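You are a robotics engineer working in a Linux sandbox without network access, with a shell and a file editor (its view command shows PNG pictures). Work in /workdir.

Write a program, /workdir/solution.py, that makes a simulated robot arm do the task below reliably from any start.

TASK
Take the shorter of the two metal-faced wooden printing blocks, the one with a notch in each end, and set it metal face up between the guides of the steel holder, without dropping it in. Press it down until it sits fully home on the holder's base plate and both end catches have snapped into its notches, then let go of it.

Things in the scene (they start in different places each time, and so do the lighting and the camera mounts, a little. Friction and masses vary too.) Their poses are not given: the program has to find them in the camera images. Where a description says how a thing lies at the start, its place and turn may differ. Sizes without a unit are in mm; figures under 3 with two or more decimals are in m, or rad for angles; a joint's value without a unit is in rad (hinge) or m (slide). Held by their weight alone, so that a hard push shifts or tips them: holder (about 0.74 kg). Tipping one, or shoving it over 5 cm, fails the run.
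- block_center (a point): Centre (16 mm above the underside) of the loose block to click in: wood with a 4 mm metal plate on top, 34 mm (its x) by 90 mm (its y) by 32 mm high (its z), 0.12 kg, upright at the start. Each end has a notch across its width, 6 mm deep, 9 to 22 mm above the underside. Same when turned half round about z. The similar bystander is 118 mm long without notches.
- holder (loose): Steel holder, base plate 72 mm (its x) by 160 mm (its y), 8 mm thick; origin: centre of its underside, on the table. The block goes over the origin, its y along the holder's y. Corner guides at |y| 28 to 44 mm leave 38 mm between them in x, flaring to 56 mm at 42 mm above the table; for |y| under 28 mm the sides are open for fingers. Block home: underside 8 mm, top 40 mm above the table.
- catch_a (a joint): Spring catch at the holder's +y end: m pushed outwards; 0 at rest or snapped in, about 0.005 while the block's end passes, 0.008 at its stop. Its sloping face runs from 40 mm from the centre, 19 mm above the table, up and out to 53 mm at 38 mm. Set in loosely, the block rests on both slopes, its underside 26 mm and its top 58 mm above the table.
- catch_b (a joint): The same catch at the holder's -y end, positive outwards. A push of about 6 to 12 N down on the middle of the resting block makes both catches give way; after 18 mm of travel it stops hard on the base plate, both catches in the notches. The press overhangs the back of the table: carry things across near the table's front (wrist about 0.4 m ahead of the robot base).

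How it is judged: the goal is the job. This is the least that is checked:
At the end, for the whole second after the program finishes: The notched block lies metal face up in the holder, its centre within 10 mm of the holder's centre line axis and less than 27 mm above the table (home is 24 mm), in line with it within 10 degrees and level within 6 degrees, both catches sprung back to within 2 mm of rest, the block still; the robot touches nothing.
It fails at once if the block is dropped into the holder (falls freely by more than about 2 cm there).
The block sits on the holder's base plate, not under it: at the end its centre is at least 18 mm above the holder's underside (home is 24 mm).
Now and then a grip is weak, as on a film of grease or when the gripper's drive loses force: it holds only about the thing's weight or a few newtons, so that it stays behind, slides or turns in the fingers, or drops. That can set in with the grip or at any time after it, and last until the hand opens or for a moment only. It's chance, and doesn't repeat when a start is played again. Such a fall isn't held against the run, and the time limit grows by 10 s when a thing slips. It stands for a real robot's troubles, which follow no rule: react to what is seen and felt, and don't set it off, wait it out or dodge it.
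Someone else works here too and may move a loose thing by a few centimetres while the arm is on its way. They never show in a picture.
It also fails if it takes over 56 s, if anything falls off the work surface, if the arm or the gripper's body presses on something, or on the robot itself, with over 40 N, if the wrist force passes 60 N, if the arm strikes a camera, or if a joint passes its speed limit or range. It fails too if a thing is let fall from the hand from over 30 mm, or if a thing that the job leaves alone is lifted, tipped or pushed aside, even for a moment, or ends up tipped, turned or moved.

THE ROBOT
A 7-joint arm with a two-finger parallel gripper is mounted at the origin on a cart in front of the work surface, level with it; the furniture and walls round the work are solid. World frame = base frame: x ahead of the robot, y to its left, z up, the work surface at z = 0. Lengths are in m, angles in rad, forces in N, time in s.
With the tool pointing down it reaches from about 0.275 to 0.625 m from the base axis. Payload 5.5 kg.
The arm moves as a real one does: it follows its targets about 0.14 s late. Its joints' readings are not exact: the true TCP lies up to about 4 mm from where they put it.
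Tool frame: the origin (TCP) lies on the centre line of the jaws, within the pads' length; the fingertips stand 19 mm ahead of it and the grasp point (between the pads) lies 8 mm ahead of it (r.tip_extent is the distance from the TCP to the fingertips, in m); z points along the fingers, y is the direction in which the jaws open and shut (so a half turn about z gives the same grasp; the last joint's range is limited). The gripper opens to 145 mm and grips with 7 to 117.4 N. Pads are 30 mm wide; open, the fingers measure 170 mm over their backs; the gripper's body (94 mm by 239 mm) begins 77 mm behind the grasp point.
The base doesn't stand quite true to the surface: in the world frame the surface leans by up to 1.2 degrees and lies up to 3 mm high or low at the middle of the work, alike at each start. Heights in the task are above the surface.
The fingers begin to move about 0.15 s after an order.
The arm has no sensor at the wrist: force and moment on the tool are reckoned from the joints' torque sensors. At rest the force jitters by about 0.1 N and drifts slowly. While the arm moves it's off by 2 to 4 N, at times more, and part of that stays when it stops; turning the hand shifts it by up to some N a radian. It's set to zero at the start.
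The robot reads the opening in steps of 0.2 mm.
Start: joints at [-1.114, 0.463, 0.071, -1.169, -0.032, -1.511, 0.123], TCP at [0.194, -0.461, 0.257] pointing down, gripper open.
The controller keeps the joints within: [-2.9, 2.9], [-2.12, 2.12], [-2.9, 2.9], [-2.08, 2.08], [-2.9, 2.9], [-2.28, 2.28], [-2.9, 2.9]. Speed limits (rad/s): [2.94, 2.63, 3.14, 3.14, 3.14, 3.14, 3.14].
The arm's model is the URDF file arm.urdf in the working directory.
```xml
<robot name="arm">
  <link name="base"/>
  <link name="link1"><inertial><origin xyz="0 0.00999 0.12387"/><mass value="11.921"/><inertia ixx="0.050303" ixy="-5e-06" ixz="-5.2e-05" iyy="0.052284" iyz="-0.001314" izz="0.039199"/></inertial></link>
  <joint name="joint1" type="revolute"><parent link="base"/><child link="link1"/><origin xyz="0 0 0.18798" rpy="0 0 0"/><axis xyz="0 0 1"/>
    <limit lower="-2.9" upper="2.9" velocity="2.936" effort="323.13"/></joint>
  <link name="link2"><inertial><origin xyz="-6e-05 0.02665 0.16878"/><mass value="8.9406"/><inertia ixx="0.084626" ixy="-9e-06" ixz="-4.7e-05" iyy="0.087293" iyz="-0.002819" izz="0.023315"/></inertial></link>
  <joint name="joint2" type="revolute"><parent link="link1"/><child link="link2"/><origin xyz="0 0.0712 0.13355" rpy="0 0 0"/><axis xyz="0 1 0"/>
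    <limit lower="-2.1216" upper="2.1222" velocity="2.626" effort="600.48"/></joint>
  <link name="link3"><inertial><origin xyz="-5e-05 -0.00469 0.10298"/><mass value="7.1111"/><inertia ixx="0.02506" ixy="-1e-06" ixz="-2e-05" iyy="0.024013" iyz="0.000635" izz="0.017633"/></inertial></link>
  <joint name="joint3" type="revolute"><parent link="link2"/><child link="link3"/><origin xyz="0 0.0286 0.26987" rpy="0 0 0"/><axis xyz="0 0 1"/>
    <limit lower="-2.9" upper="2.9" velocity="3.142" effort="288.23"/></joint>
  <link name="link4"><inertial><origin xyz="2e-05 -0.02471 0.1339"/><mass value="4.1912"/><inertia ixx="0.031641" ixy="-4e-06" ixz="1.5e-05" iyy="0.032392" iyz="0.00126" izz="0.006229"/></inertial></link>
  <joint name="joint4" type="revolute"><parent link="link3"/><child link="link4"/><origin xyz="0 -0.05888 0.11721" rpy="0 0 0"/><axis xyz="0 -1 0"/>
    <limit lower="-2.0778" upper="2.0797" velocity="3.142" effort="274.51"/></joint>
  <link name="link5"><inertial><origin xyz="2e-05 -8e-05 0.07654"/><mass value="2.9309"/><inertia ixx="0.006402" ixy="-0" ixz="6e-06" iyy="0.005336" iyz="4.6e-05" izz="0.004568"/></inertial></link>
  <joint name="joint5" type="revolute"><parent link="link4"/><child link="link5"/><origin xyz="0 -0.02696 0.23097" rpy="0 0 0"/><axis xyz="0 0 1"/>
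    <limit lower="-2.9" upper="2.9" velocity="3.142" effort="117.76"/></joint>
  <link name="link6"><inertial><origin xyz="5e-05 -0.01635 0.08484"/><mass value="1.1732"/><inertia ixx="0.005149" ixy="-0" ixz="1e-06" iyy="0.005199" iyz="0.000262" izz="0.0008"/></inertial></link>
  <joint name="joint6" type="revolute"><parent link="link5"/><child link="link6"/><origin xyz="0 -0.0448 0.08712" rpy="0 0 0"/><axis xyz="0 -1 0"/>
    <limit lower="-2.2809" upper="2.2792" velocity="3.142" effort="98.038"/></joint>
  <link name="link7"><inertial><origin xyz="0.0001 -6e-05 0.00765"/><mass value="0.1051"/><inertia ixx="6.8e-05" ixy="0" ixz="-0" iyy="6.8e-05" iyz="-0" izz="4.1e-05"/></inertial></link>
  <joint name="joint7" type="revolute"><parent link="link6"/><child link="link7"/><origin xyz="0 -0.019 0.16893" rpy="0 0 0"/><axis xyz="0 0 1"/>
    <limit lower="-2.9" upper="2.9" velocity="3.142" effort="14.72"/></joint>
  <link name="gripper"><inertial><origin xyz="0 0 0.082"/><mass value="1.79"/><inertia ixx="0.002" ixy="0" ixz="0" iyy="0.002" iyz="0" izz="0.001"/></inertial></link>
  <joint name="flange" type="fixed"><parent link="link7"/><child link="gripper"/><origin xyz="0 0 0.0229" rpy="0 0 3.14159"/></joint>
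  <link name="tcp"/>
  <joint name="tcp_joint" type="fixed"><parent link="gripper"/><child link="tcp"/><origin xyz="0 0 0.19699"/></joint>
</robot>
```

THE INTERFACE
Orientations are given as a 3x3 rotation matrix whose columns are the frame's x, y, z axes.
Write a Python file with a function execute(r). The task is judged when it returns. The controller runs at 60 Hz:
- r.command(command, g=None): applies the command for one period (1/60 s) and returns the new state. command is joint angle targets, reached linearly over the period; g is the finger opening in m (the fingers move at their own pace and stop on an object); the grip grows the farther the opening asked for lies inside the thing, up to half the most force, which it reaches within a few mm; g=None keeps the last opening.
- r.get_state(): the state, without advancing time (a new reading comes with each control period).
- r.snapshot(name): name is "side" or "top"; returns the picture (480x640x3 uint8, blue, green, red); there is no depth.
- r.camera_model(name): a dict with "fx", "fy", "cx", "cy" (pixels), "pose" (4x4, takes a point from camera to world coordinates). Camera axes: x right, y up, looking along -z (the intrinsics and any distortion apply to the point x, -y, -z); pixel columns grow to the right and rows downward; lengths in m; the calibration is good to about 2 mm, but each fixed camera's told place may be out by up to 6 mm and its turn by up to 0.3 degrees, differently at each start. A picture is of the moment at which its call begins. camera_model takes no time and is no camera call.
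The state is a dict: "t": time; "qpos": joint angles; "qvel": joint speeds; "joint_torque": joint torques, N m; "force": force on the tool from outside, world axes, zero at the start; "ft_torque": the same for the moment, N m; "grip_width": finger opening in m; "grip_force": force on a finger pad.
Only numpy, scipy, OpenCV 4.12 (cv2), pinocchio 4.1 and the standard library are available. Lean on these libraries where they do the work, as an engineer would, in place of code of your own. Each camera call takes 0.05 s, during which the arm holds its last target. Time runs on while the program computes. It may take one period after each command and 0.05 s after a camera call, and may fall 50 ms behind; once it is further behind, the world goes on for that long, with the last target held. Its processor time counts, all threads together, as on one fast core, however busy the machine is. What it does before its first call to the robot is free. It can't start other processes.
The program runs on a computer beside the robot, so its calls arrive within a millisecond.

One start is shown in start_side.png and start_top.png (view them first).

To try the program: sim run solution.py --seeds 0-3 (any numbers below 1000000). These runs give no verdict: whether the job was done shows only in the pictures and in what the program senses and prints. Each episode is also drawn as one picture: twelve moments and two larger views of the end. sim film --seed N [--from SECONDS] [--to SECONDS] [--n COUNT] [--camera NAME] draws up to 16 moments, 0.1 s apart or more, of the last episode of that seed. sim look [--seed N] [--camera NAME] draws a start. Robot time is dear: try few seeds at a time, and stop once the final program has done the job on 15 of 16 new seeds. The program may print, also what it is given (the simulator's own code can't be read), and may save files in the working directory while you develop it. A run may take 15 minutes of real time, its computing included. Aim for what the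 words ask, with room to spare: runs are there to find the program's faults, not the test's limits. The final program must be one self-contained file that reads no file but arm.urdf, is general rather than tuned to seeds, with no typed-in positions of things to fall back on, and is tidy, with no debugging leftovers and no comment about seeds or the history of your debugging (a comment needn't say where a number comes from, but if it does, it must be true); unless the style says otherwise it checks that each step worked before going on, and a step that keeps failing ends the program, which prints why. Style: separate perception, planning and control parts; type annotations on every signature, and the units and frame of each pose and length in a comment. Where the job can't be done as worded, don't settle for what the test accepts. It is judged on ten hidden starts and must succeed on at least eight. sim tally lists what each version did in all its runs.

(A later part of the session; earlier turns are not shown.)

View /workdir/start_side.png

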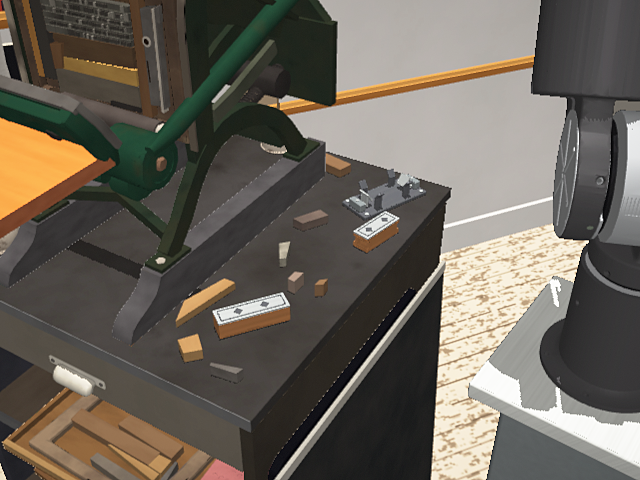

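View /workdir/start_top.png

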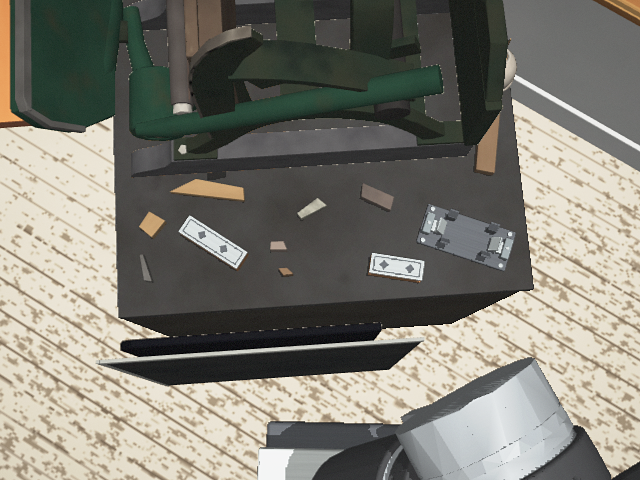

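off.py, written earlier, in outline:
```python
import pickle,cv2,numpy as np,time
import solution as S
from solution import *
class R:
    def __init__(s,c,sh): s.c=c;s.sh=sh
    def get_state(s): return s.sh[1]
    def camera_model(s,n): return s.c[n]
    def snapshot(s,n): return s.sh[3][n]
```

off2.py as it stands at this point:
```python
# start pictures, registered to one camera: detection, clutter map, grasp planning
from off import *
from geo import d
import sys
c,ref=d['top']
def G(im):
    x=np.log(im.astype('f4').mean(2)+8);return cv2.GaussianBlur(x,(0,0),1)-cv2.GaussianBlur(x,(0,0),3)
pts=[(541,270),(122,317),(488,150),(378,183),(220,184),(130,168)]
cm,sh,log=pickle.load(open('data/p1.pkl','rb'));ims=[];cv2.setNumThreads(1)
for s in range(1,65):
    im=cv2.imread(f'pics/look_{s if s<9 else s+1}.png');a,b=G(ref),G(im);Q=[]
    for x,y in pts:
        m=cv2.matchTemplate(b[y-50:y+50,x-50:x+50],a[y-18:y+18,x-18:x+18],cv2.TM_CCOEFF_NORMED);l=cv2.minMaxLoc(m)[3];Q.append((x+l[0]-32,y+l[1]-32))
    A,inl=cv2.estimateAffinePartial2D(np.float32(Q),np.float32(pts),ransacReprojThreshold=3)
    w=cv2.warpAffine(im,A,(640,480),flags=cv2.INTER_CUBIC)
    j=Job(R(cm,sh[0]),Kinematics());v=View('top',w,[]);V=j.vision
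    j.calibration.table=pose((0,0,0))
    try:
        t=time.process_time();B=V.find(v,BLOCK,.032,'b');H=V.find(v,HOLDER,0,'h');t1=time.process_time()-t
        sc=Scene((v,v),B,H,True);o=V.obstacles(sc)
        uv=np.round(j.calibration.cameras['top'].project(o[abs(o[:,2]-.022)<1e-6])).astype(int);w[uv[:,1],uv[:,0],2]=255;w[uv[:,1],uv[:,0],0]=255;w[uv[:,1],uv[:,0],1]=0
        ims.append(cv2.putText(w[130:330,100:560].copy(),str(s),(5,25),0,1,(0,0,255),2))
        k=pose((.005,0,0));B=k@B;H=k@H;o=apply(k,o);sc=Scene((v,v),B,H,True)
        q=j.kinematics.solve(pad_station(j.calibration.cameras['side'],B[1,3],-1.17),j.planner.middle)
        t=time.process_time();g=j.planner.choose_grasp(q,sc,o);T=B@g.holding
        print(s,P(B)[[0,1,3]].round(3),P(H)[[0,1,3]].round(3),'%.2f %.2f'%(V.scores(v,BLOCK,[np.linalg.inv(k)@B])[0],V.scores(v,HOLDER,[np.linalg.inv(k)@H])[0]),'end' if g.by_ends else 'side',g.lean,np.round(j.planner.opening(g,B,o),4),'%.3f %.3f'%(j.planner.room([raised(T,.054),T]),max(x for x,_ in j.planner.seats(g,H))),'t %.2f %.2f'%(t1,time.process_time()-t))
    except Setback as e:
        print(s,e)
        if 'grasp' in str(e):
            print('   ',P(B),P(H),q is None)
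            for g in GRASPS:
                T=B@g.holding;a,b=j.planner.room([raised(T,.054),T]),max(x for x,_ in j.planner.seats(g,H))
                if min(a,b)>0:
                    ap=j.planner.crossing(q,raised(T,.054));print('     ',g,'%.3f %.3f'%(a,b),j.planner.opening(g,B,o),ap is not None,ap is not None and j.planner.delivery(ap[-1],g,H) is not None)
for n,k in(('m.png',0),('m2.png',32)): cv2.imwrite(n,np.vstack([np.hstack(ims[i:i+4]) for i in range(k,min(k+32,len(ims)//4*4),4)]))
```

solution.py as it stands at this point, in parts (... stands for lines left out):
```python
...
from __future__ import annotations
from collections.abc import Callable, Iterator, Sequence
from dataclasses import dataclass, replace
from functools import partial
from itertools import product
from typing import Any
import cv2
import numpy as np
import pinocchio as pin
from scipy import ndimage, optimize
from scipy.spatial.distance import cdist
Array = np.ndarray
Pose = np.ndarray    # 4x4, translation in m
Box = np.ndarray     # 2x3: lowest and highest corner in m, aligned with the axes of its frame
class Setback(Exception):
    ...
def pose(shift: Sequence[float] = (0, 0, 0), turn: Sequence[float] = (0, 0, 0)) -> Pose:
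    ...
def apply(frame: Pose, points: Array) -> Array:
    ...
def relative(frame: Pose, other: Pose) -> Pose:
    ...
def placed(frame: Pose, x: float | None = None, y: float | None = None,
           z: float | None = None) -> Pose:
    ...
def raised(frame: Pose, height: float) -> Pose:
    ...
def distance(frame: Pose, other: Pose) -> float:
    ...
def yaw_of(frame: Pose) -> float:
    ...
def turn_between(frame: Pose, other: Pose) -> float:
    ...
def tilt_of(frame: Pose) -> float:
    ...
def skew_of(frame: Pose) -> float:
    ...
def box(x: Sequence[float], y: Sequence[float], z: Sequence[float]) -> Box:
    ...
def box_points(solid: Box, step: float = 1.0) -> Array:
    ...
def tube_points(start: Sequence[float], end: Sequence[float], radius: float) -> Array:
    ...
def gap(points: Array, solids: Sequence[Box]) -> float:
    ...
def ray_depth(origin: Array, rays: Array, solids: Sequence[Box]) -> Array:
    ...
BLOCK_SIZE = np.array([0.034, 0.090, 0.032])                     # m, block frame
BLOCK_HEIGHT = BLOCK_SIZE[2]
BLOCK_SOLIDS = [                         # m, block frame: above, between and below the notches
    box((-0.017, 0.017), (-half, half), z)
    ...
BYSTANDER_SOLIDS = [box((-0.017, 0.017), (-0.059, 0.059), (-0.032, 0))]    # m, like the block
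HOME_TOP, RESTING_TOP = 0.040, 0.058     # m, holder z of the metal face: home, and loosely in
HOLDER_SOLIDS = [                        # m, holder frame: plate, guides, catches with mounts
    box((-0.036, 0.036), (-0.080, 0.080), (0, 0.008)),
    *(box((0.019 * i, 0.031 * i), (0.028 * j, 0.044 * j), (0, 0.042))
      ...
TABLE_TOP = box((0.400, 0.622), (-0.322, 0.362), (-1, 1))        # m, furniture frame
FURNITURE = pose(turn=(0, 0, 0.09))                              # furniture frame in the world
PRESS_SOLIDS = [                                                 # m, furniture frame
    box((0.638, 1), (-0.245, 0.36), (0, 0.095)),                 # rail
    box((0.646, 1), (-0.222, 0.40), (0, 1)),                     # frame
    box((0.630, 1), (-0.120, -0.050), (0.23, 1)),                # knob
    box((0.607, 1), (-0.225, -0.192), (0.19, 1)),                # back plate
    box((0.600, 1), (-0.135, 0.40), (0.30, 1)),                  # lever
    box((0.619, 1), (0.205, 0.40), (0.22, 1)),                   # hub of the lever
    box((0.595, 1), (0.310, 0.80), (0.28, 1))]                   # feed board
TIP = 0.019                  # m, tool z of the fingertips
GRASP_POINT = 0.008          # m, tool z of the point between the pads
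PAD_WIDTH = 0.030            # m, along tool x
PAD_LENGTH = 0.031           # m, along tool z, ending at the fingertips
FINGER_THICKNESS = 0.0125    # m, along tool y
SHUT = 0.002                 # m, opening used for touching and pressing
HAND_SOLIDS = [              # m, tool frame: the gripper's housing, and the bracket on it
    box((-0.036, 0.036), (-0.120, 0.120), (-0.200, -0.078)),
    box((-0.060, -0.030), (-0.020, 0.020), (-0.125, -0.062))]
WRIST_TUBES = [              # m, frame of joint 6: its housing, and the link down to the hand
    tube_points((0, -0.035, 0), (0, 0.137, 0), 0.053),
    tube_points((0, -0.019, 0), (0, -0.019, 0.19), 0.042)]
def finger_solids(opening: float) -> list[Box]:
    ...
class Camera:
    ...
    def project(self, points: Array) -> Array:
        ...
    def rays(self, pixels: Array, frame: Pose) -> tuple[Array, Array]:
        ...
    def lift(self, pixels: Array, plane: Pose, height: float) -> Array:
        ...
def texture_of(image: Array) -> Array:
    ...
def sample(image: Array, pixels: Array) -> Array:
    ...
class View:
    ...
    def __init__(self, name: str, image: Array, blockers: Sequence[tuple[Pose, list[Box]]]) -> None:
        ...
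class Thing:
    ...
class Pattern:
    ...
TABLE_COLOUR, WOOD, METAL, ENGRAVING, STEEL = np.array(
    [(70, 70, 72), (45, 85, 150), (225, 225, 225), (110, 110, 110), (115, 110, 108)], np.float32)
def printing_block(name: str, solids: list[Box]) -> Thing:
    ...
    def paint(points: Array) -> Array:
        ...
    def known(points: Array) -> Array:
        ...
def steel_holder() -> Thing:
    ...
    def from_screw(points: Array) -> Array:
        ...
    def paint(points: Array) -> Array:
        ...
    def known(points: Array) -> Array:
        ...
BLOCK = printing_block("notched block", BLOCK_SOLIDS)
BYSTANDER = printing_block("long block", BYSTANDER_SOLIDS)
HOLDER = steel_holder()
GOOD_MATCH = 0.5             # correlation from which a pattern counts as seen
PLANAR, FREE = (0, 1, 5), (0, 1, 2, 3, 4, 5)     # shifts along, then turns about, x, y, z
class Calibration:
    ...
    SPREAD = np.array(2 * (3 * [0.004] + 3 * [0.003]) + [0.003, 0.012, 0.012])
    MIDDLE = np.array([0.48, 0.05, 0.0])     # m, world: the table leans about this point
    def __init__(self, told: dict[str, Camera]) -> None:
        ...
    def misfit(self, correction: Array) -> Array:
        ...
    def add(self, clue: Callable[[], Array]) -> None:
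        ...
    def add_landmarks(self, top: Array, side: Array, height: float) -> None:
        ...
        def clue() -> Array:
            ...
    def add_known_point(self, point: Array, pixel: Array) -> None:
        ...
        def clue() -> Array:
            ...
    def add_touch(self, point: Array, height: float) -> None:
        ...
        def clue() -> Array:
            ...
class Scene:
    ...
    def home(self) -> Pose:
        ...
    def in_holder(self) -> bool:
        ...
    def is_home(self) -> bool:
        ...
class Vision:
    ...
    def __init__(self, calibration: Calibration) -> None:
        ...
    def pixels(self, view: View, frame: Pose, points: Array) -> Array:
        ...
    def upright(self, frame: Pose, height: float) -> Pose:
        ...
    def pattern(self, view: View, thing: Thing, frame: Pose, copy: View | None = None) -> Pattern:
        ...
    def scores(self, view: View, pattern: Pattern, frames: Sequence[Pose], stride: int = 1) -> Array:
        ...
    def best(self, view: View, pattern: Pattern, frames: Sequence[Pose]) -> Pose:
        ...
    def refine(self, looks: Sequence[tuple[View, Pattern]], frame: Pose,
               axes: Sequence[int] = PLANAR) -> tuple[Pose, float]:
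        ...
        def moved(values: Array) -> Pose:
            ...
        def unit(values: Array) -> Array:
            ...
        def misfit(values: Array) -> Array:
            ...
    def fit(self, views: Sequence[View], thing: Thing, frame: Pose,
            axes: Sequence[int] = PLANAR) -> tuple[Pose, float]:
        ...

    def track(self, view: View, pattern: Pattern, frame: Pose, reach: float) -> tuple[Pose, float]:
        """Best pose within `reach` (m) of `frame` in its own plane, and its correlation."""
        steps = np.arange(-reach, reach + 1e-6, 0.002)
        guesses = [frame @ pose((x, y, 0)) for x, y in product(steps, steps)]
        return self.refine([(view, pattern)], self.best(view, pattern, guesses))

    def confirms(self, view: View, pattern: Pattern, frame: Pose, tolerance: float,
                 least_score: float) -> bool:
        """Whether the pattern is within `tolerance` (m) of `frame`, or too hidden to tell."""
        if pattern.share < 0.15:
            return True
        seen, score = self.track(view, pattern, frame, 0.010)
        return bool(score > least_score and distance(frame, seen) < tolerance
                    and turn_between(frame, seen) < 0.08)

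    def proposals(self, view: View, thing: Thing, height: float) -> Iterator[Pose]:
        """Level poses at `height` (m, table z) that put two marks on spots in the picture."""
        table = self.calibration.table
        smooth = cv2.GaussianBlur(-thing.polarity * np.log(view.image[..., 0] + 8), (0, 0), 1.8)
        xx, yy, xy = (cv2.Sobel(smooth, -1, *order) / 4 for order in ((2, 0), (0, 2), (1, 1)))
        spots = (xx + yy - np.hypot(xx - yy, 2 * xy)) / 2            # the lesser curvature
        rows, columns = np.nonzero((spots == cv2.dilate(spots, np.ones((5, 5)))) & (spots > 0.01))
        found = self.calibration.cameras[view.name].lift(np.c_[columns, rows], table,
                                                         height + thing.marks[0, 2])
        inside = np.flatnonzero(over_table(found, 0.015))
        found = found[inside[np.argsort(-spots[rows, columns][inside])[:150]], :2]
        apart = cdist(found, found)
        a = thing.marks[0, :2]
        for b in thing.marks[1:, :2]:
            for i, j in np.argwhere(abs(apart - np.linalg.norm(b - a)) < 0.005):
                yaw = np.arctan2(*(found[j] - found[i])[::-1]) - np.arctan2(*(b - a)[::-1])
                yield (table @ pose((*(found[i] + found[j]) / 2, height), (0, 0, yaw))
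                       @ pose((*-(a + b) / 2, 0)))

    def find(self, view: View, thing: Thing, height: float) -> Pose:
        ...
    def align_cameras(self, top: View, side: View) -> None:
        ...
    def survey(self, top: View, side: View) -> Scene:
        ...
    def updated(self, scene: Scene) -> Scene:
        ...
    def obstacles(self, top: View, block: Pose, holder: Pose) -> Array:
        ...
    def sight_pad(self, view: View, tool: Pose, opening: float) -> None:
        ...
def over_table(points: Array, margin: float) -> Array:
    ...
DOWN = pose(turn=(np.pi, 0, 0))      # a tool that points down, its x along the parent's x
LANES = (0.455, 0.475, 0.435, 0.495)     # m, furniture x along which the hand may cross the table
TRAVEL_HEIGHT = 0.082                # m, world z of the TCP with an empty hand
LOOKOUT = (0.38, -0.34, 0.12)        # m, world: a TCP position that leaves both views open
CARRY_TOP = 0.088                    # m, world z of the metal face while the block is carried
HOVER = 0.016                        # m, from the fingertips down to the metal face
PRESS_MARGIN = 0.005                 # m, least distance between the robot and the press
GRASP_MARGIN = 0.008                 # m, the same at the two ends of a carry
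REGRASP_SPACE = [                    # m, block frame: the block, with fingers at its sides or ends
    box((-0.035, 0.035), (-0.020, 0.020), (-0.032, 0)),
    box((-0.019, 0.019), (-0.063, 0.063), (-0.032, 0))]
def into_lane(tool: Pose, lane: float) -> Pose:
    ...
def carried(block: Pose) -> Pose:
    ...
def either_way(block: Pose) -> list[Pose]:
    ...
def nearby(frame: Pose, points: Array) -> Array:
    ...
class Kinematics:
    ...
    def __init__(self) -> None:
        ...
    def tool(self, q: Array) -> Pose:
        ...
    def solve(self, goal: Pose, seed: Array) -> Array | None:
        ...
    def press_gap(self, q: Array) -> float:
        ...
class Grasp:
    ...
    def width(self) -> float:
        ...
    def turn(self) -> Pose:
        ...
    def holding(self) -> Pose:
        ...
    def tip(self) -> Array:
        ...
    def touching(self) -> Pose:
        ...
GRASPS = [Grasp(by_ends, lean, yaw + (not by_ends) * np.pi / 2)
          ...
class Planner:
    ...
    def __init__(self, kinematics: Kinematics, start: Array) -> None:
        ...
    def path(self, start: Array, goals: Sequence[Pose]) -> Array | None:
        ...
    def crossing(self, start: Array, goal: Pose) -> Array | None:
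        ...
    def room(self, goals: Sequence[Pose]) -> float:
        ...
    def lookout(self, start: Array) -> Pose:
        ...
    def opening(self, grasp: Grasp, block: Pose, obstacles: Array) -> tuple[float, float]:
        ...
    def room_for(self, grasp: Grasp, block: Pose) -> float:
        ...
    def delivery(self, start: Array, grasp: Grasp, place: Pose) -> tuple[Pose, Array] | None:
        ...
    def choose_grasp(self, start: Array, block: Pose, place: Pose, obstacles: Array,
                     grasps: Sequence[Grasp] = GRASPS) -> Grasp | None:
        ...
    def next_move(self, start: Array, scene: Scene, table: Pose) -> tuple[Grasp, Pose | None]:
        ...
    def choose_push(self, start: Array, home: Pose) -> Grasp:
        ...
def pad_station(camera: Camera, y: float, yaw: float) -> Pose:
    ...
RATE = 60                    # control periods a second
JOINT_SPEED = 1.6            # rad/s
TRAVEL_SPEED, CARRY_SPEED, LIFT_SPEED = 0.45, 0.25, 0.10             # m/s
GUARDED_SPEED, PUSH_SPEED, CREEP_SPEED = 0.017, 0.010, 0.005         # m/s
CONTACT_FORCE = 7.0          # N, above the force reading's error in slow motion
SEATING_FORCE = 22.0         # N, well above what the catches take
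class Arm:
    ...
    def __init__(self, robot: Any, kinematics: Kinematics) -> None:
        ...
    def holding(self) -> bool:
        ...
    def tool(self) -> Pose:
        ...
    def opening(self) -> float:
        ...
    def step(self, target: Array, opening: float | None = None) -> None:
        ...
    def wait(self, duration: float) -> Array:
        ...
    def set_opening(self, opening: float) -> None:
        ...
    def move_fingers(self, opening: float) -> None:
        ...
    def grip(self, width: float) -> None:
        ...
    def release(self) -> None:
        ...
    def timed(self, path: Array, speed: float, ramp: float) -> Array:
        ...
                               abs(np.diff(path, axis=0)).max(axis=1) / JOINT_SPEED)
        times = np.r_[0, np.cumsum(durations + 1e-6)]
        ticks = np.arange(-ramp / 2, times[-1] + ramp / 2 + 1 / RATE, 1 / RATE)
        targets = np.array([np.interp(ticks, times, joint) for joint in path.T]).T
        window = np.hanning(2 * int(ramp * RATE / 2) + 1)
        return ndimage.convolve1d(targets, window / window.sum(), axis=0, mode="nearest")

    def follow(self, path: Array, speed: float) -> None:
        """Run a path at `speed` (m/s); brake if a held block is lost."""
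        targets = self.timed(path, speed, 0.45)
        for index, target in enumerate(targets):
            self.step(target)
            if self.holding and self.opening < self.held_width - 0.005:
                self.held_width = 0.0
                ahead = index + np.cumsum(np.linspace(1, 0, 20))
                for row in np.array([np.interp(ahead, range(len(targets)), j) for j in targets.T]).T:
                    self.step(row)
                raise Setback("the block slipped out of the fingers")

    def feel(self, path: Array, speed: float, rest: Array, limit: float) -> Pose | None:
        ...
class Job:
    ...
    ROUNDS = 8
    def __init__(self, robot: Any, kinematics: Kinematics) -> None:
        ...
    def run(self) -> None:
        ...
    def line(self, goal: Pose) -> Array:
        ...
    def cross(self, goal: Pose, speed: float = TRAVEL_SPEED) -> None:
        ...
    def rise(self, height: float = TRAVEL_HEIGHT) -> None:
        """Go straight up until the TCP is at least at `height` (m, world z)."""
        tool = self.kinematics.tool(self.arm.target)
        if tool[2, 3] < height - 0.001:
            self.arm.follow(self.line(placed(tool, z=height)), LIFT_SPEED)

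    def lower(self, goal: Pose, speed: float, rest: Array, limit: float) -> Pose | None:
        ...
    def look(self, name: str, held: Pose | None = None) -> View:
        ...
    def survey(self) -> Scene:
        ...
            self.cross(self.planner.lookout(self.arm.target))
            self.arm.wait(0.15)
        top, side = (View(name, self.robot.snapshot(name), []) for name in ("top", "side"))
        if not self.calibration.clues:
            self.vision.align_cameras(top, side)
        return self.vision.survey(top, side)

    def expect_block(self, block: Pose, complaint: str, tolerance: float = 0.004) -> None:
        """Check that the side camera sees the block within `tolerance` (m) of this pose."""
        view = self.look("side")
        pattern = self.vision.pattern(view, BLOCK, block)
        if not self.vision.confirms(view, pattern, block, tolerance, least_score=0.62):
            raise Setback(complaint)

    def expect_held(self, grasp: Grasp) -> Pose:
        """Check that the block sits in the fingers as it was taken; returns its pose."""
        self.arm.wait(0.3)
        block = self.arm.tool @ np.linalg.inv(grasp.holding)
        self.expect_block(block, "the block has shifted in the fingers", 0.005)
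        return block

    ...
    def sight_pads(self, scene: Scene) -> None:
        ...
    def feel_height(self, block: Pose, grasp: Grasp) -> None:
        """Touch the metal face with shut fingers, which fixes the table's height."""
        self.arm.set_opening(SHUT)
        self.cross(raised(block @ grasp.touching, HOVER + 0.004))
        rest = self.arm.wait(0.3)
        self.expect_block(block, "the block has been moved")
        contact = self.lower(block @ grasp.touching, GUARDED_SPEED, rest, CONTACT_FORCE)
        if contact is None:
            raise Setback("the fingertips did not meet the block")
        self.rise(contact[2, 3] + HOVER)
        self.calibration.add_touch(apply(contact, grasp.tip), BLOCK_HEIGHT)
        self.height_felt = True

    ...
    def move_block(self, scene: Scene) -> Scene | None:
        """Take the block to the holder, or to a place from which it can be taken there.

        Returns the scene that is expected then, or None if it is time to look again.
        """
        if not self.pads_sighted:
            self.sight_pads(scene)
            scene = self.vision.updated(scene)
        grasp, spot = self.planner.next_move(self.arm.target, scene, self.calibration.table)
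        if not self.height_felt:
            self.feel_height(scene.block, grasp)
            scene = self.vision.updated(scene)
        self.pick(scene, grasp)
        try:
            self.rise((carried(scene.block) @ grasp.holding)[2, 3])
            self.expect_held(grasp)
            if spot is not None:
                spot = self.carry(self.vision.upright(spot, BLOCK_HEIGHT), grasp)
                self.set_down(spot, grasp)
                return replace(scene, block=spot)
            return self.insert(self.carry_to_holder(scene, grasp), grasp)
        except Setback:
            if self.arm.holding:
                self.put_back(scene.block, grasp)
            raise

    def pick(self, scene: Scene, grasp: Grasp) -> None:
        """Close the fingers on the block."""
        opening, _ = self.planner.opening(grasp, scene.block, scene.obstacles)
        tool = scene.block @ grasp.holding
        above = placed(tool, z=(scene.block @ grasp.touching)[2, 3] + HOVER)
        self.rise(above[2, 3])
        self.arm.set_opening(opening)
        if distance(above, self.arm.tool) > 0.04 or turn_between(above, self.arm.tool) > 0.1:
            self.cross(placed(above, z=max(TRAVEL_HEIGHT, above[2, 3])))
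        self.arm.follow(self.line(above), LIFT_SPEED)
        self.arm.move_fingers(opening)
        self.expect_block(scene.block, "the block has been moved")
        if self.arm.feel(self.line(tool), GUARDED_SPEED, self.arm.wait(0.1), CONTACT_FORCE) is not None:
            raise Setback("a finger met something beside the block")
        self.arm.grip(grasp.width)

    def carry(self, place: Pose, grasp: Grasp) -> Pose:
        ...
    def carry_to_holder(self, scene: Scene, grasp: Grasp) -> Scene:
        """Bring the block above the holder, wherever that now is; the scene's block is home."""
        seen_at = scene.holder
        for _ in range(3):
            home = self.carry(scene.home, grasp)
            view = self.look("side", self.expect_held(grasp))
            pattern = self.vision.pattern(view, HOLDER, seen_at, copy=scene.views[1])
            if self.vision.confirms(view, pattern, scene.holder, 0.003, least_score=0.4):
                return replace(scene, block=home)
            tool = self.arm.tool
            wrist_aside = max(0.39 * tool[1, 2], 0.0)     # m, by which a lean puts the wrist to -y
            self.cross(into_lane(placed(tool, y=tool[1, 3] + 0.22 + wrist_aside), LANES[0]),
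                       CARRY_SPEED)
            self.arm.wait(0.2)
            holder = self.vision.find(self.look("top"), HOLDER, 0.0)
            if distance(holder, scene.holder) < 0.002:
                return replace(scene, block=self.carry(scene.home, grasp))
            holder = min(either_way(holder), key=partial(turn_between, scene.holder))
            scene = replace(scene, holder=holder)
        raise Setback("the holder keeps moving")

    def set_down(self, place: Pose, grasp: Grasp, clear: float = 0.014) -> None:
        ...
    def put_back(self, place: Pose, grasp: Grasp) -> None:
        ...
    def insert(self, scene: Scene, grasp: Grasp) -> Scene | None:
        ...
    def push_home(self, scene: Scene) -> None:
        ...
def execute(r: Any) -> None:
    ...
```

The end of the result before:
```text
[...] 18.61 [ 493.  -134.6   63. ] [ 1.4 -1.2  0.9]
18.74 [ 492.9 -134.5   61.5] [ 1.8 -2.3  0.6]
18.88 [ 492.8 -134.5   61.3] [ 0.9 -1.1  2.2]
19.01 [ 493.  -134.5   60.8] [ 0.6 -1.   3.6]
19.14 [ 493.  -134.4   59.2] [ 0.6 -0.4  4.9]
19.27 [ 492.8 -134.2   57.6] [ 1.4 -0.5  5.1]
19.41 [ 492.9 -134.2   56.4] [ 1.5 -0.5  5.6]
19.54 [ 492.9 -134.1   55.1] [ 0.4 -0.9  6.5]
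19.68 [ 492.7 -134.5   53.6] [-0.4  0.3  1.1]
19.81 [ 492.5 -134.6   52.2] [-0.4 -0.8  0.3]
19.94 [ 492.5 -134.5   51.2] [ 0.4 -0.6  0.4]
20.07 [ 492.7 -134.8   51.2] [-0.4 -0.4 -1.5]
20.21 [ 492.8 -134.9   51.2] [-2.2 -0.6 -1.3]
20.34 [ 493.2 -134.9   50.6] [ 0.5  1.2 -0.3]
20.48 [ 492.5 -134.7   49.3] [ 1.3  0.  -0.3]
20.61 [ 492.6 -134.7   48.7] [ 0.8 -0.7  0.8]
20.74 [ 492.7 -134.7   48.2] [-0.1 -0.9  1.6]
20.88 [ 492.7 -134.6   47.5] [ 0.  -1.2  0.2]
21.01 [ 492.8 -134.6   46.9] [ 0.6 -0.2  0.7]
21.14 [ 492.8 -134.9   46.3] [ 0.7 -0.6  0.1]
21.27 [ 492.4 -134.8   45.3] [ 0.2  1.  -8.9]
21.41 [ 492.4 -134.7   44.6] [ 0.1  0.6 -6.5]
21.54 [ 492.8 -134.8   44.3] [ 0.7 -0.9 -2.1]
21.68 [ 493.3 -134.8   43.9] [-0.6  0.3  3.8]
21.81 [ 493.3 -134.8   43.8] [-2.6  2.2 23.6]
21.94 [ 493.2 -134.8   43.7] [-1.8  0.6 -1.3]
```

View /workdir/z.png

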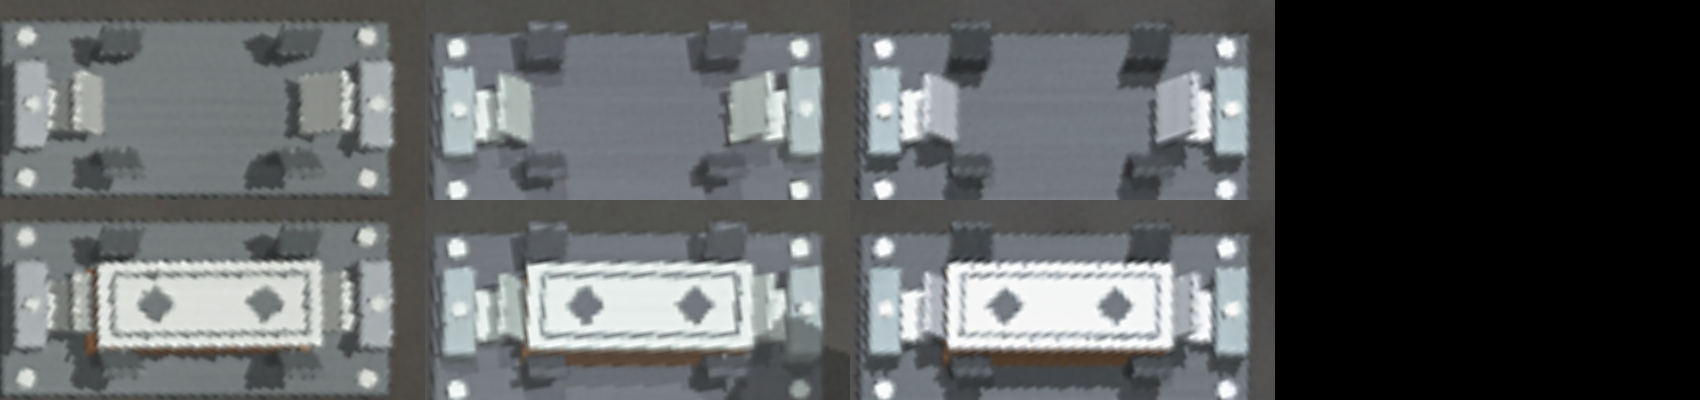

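```bash
cd /workdir; python3 - <<'E'
s=open('solution.py').read()
def rep(a,b):
    global s
    assert a in s,a
    s=s.replace(a,b)
def cut(a,b,new):
    global s
    i=s.index(a);j=s.index(b,i) if b else len(s);s=s[:i]+new+s[j:]
cut("    def confirms(","    def proposals",'''    def confirm(self, view: View, pattern: Pattern, frame: Pose, tolerance: float,
                least_score: float) -> Pose | None:
        """The pose at which the pattern is seen, if that is within `tolerance` (m) of `frame`.

        A pattern that is almost all hidden is taken to be at `frame`.
        """
        if pattern.share < 0.15:
            return frame
        seen, score = self.track(view, pattern, frame, 0.010)
        near = distance(frame, seen) < tolerance and turn_between(frame, seen) < 0.08
        return seen if near and score > least_score else None

''')
cut("    def expect_block(","    def expect_held",'''    def expect_block(self, block: Pose, complaint: str, tolerance: float = 0.004) -> Pose:
        """The block's pose in the side view, which must be within `tolerance` (m) of `block`."""
        view = self.look("side")
        pattern = self.vision.pattern(view, BLOCK, block)
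        seen = self.vision.confirm(view, pattern, block, tolerance, least_score=0.62)
        if seen is None:
            raise Setback(complaint)
        return seen

''')
rep("if self.vision.confirms(view, pattern, scene.holder, 0.003, least_score=0.4):","if self.vision.confirm(view, pattern, scene.holder, 0.003, least_score=0.4) is not None:")
rep('''            scene = self.vision.updated(scene)
        self.pick(''','''            scene = self.vision.updated(scene)
            # Lifting off can drag the block a little.
            scene = replace(scene, block=self.expect_block(scene.block, "the block has been moved", 0.008))
        self.pick(''')
rep("self.arm.follow(self.line(placed(tool, z=height)), LIFT_SPEED)","self.arm.follow(self.line(placed(tool, z=height)), LIFT_SPEED, ramp=0.15)")
rep('''def follow(self, path: Array, speed: float) -> None:
        """Run a path at `speed` (m/s); brake if a held block is lost."""
        targets = self.timed(path, speed, 0.45)''','''def follow(self, path: Array, speed: float, ramp: float = 0.45) -> None:
        """Run a path at `speed` (m/s) with ramps of `ramp` (s); brake if a held block is lost."""
        targets = self.timed(path, speed, ramp)''')
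rep('''        self.rise(contact[2, 3] + HOVER)
''','''        self.rise(contact[2, 3] + HOVER)
        self.arm.wait(0.15)
''')
open('solution.py','w').write(s)
E
cat > fuzz.py <<'E'
# whole job with a perfect arm and perfect vision, on the start layouts with random moves
from off import *
import sys,os,collections,multiprocessing as mp
cm,sh,log=pickle.load(open('data/p1.pkl','rb'))
L=pickle.load(open('data/layouts.pkl','rb'))
class Rob:
    def __init__(s): s.st=dict(sh[0][1]);s.st['force']=np.zeros(3);s.st['t']=0;s.qs=[]
    def get_state(s): return s.st
    def camera_model(s,n): return cm[n]
    def snapshot(s,n): return np.zeros((4,4,3))
    def command(s,q,g=None):
        s.qs.append(q);s.st=dict(s.st,qpos=q,t=s.st['t']+1/60)
        if g is not None: s.st['grip_width']=g
        return s.st
def one(k):
    rng=np.random.default_rng(k);s=k%len(L);B0,H0,o=L[s];r=Rob();j=Job(r,Kinematics());W=dict(B=B0,H=H0,ev=[],n=0)
    def mv(T):
        for _ in range(50):
            a=rng.uniform(0,6.3);N=pose(rng.uniform(.015,.035)*np.array([np.cos(a),np.sin(a),0]))@T
            if (T is H0 or gap(nearby(N,o),BLOCK_SOLIDS)>.015) and over_table(N[:3,3],-.03): return N
        return T
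    mode=(k//len(L))%4
    B1=mv(B0) if mode in(1,3) else B0;H1=mv(H0) if mode==2 else H0
    V=j.vision;V.align_cameras=lambda*a:0;V.updated=lambda s:s;V.sight_pad=lambda*a:0;j.calibration.add=lambda c:0
    V.survey=lambda t,sd:Scene((t,sd),W['B'],W['H'],W['B'][2,3]<.035,o);V.pattern=lambda*a,**k:0;V.find=lambda*a:W['H']
    def confirm(v,p,f,tol,least_score):
        if least_score<.5: W['H']=H1;return f if distance(f,H1)<.002 else None
        if W['B'] is B0: W['B']=B1
        return f if j.arm.holding or distance(f,W['B'])<.009 else None
    V.confirm=confirm
    nm=j.planner.next_move
    def nm2(*a):
        t=time.process_time()
        try: g,sp=nm(*a)
        finally: W['cpu']=max(W.get('cpu',0),time.process_time()-t)
        W['g']=g;W['ev'].append(('end' if g.by_ends else 'side')+('*' if sp is not None else ''));return g,sp
    j.planner.next_move=nm2
    def grip(w): j.arm.move_fingers(w);j.arm.held_width=w
    j.arm.grip=grip;rl=j.arm.release
    def release(): W['B']=j.arm.tool@np.linalg.inv(W['g'].holding);rl()
    j.arm.release=release
    def lower(goal,speed,rest,limit):
        j.arm.feel(j.line(raised(goal,.006)),speed,rest,limit);j.line(raised(goal,-.007));j.arm.feel(j.line(goal),CREEP_SPEED,rest,limit)
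        if limit>20: W['B']=W['H']@pose((0,0,.04))
        return goal
    j.lower=lower;msgs=[];S.print=msgs.append
    j.run()
    qs=np.array(r.qs);g=min(j.kinematics.press_gap(q) for q in qs[::4])
    return k,s+1,mode,'home' in msgs[-1] and 'Giving' not in msgs[-1],round(r.st['t'],1),round(g,4),round(abs(np.diff(qs,axis=0)).max()*60,2),round(W.get('cpu',0),2),W['ev'][:3],sorted({m.split(': ')[1] for m in msgs if ':' in m and 'been moved' not in m})
if __name__=='__main__':
    res=mp.Pool(4).map(one,range(64*int(sys.argv[1])))
    for x in res:
        if not x[3] or x[-1] or x[4]>40: print(x)
    print('ok',np.mean([x[3] for x in res]),'t',np.percentile([x[4] for x in res],[5,50,95,100]),'gap',np.percentile([x[5] for x in res],[0,5,25,50]),'qd',max(x[6] for x in res),'cpu',max(x[7] for x in res),collections.Counter(e for x in res for e in x[8]))
E
python3 - <<'E'
s=open('off2.py').read()
s=s[:s.index("    try:")].replace("ims=[];","L=[];")+'''    B=V.find(v,BLOCK,.032);H=V.find(v,HOLDER,0);o=V.obstacles(v,B,H);k=pose((.003,-.003,0));L.append((k@B,k@H,apply(k,o)));print(s,'%.2f %.2f'%(V.fit([v],BLOCK,B)[1],V.fit([v],HOLDER,H)[1]),end=' | ')
pickle.dump(L,open('data/layouts.pkl','wb'))
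'''
open('off2.py','w').write(s)
E
export OMP_NUM_THREADS=1; python3 off2.py; echo; time python3 fuzz.py 4
```

```text
1 0.90 0.88 | 2 0.93 0.87 | 3 0.91 0.88 | 4 0.92 0.86 | 5 0.93 0.85 | 6 0.90 0.84 | 7 0.90 0.77 | 8 0.92 0.80 | 9 0.92 0.83 | 10 0.92 0.88 | 11 0.91 0.87 | 12 0.91 0.83 | 13 0.89 0.91 | 14 0.93 0.80 | 15 0.91 0.84 | 16 0.92 0.85 | 17 0.89 0.86 | 18 0.92 0.89 | 19 0.90 0.85 | 20 0.92 0.87 | 21 0.91 0.83 | 22 0.94 0.89 | 23 0.92 0.89 | 24 0.91 0.81 | 25 0.89 0.82 | 26 0.91 0.87 | 27 0.90 0.85 | 28 0.88 0.83 | 29 0.91 0.91 | 30 0.91 0.84 | 31 0.91 0.70 | 32 0.92 0.82 | 33 0.87 0.83 | 34 0.90 0.86 | 35 0.91 0.89 | 36 0.91 0.86 | 37 0.93 0.87 | 38 0.89 0.88 | 39 0.93 0.89 | 40 0.90 0.86 | 41 0.88 0.85 | 42 0.89 0.82 | 43 0.91 0.87 | 44 0.88 0.87 | 45 0.91 0.87 | 46 0.91 0.84 | 47 0.89 0.88 | 48 0.92 0.84 | 49 0.91 0.86 | 50 0.93 0.88 | 51 0.92 0.83 | 52 0.93 0.89 | 53 0.88 0.84 | 54 0.90 0.87 | 55 0.88 0.76 | 56 0.93 0.87 | 57 0.94 0.86 | 58 0.92 0.86 | 59 0.91 0.86 | 60 0.92 0.80 | 61 0.89 0.87 | 62 0.94 0.87 | 63 0.93 0.81 | 64 0.92 0.82 | 
(43, 44, 0, False, 202.6, np.float64(0.0257), np.float64(1.6), 0.14, ['side', 'side', 'side'], ['the hand has no room for a straight move.'])
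(65, 2, 1, False, 7.2, np.float64(0.0257), np.float64(1.6), 0.2, ['side', 'side', 'side'], ['the hand has no free way across the table.'])
(66, 3, 1, False, 6.8, np.float64(0.0101), np.float64(1.6), 0.62, ['side'], ['no grasp leaves room for the hand at both the block and the holder.'])
(70, 7, 1, False, 5.3, np.float64(0.0257), np.float64(1.6), 0.14, ['side'], ['the hand has no free way across the table.'])
(71, 8, 1, True, 41.8, np.float64(0.0025), np.float64(1.6), 0.81, ['side*', 'side*', 'end'], [])
(87, 24, 1, True, 41.8, np.float64(0.0089), np.float64(1.6), 0.64, ['end', 'side*', 'end'], [])
(92, 29, 1, False, 7.6, np.float64(0.0181), np.float64(1.6), 0.17, ['side', 'side', 'side'], ['the hand has no free way across the table.'])
(93, 30, 1, False, 6.8, np.float64(0.0201), np.float64(1.6), 0.44, ['side'], ['no grasp leaves room for the hand at both the block and the holder.'])
(94, 31, 1, False, 5.2, np.float64(0.0217), np.float64(1.6), 0.11, ['side'], ['the hand has no free way across the table.'])
(100, 37, 1, False, 6.6, np.float64(0.0132), np.float64(1.6), 0.73, ['end', 'side*', 'side*'], ['the hand has no free way across the table.'])
(112, 49, 1, True, 41.7, np.float64(0.0089), np.float64(1.6), 0.6, ['end', 'side*', 'end'], [])
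(119, 56, 1, True, 41.9, np.float64(0.0089), np.float64(1.6), 0.62, ['side*', 'side*', 'end'], [])
(124, 61, 1, False, 7.5, np.float64(0.0186), np.float64(1.6), 0.14, ['side', 'side', 'side'], ['the hand has no free way across the table.'])
(127, 64, 1, False, 7.8, np.float64(0.0176), np.float64(1.6), 0.57, ['end'], ['no grasp leaves room for the hand at both the block and the holder.'])
(132, 5, 2, True, 47.1, np.float64(0.0201), np.float64(1.6), 0.11, ['side', 'end'], ['this grasp has no room where the block is to go.'])
(135, 8, 2, True, 40.5, np.float64(0.0109), np.float64(1.6), 0.54, ['side*', 'end'], [])
(137, 10, 2, True, 43.8, np.float64(0.0166), np.float64(1.6), 0.11, ['end', 'end'], ['the hand has no free way across the table.'])
(140, 13, 2, True, 44.6, np.float64(0.0251), np.float64(1.6), 0.28, ['end', 'end'], ['the hand has no free way across the table.'])
(141, 14, 2, True, 39.8, np.float64(0.0174), np.float64(1.6), 0.17, ['end', 'side'], ['the hand has no free way across the table.'])
(162, 35, 2, True, 43.1, np.float64(0.0181), np.float64(1.6), 0.13, ['end', 'end'], ['the hand has no free way across the table.'])
(163, 36, 2, True, 44.3, np.float64(0.0243), np.float64(1.6), 0.19, ['end', 'end'], ['the hand has no free way across the table.'])
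(172, 45, 2, True, 42.4, np.float64(0.0167), np.float64(1.6), 0.14, ['side', 'end'], ['this grasp has no room where the block is to go.'])
(177, 50, 2, True, 46.2, np.float64(0.0118), np.float64(1.6), 0.17, ['side', 'side'], ['this grasp has no room where the block is to go.'])
(178, 51, 2, True, 42.6, np.float64(0.0109), np.float64(1.6), 0.67, ['side*', 'side'], [])
(179, 52, 2, True, 42.7, np.float64(0.0257), np.float64(1.6), 0.16, ['side', 'side'], ['this grasp has no room where the block is to go.'])
(183, 56, 2, True, 41.1, np.float64(0.0089), np.float64(1.6), 0.59, ['side*', 'end'], [])
(184, 57, 2, True, 44.3, np.float64(0.012), np.float64(1.6), 0.11, ['side', 'end'], ['this grasp has no room where the block is to go.'])
(188, 61, 2, False, 26.1, np.float64(0.0113), np.float64(1.6), 0.34, ['side'], ['no grasp leaves room for the hand at both the block and the holder.', 'this grasp has no room where the block is to go.'])
(191, 64, 2, True, 43.6, np.float64(0.0202), np.float64(1.6), 0.12, ['end', 'end'], ['the hand has no free way across the table.'])
(194, 3, 3, False, 6.8, np.float64(0.0101), np.float64(1.6), 0.57, ['side'], ['no grasp leaves room for the hand at both the block and the holder.'])
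(198, 7, 3, False, 5.3, np.float64(0.0257), np.float64(1.6), 0.13, ['side'], ['the hand has no free way across the table.'])
(199, 8, 3, False, 7.3, np.float64(0.0025), np.float64(1.6), 0.68, ['side*', 'side*', 'side*'], ['the hand has no free way across the table.'])
(211, 20, 3, False, 6.5, np.float64(0.0257), np.float64(1.6), 0.64, ['side'], ['no grasp leaves room for the hand at both the block and the holder.'])
(215, 24, 3, True, 41.6, np.float64(0.0089), np.float64(1.6), 0.6, ['end', 'side*', 'end'], [])
(222, 31, 3, False, 5.2, np.float64(0.0217), np.float64(1.6), 0.12, ['side'], ['the hand has no free way across the table.'])
(252, 61, 3, False, 7.5, np.float64(0.0186), np.float64(1.6), 0.17, ['side', 'side', 'side'], ['the hand has no free way across the table.'])
(255, 64, 3, False, 7.9, np.float64(0.0176), np.float64(1.6), 0.12, ['end', 'end', 'end'], ['the hand has no free way across the table.'])
ok 0.9296875 t [  7.575  26.5    41.825 202.6  ] gap [0.0025 0.0089 0.0149 0.0209] qd 1.6 cpu 0.81 Counter({'side': 236, 'end': 149, 'side*': 22})

real	0m45.781s
user	2m30.510s
sys	0m0.395s
```

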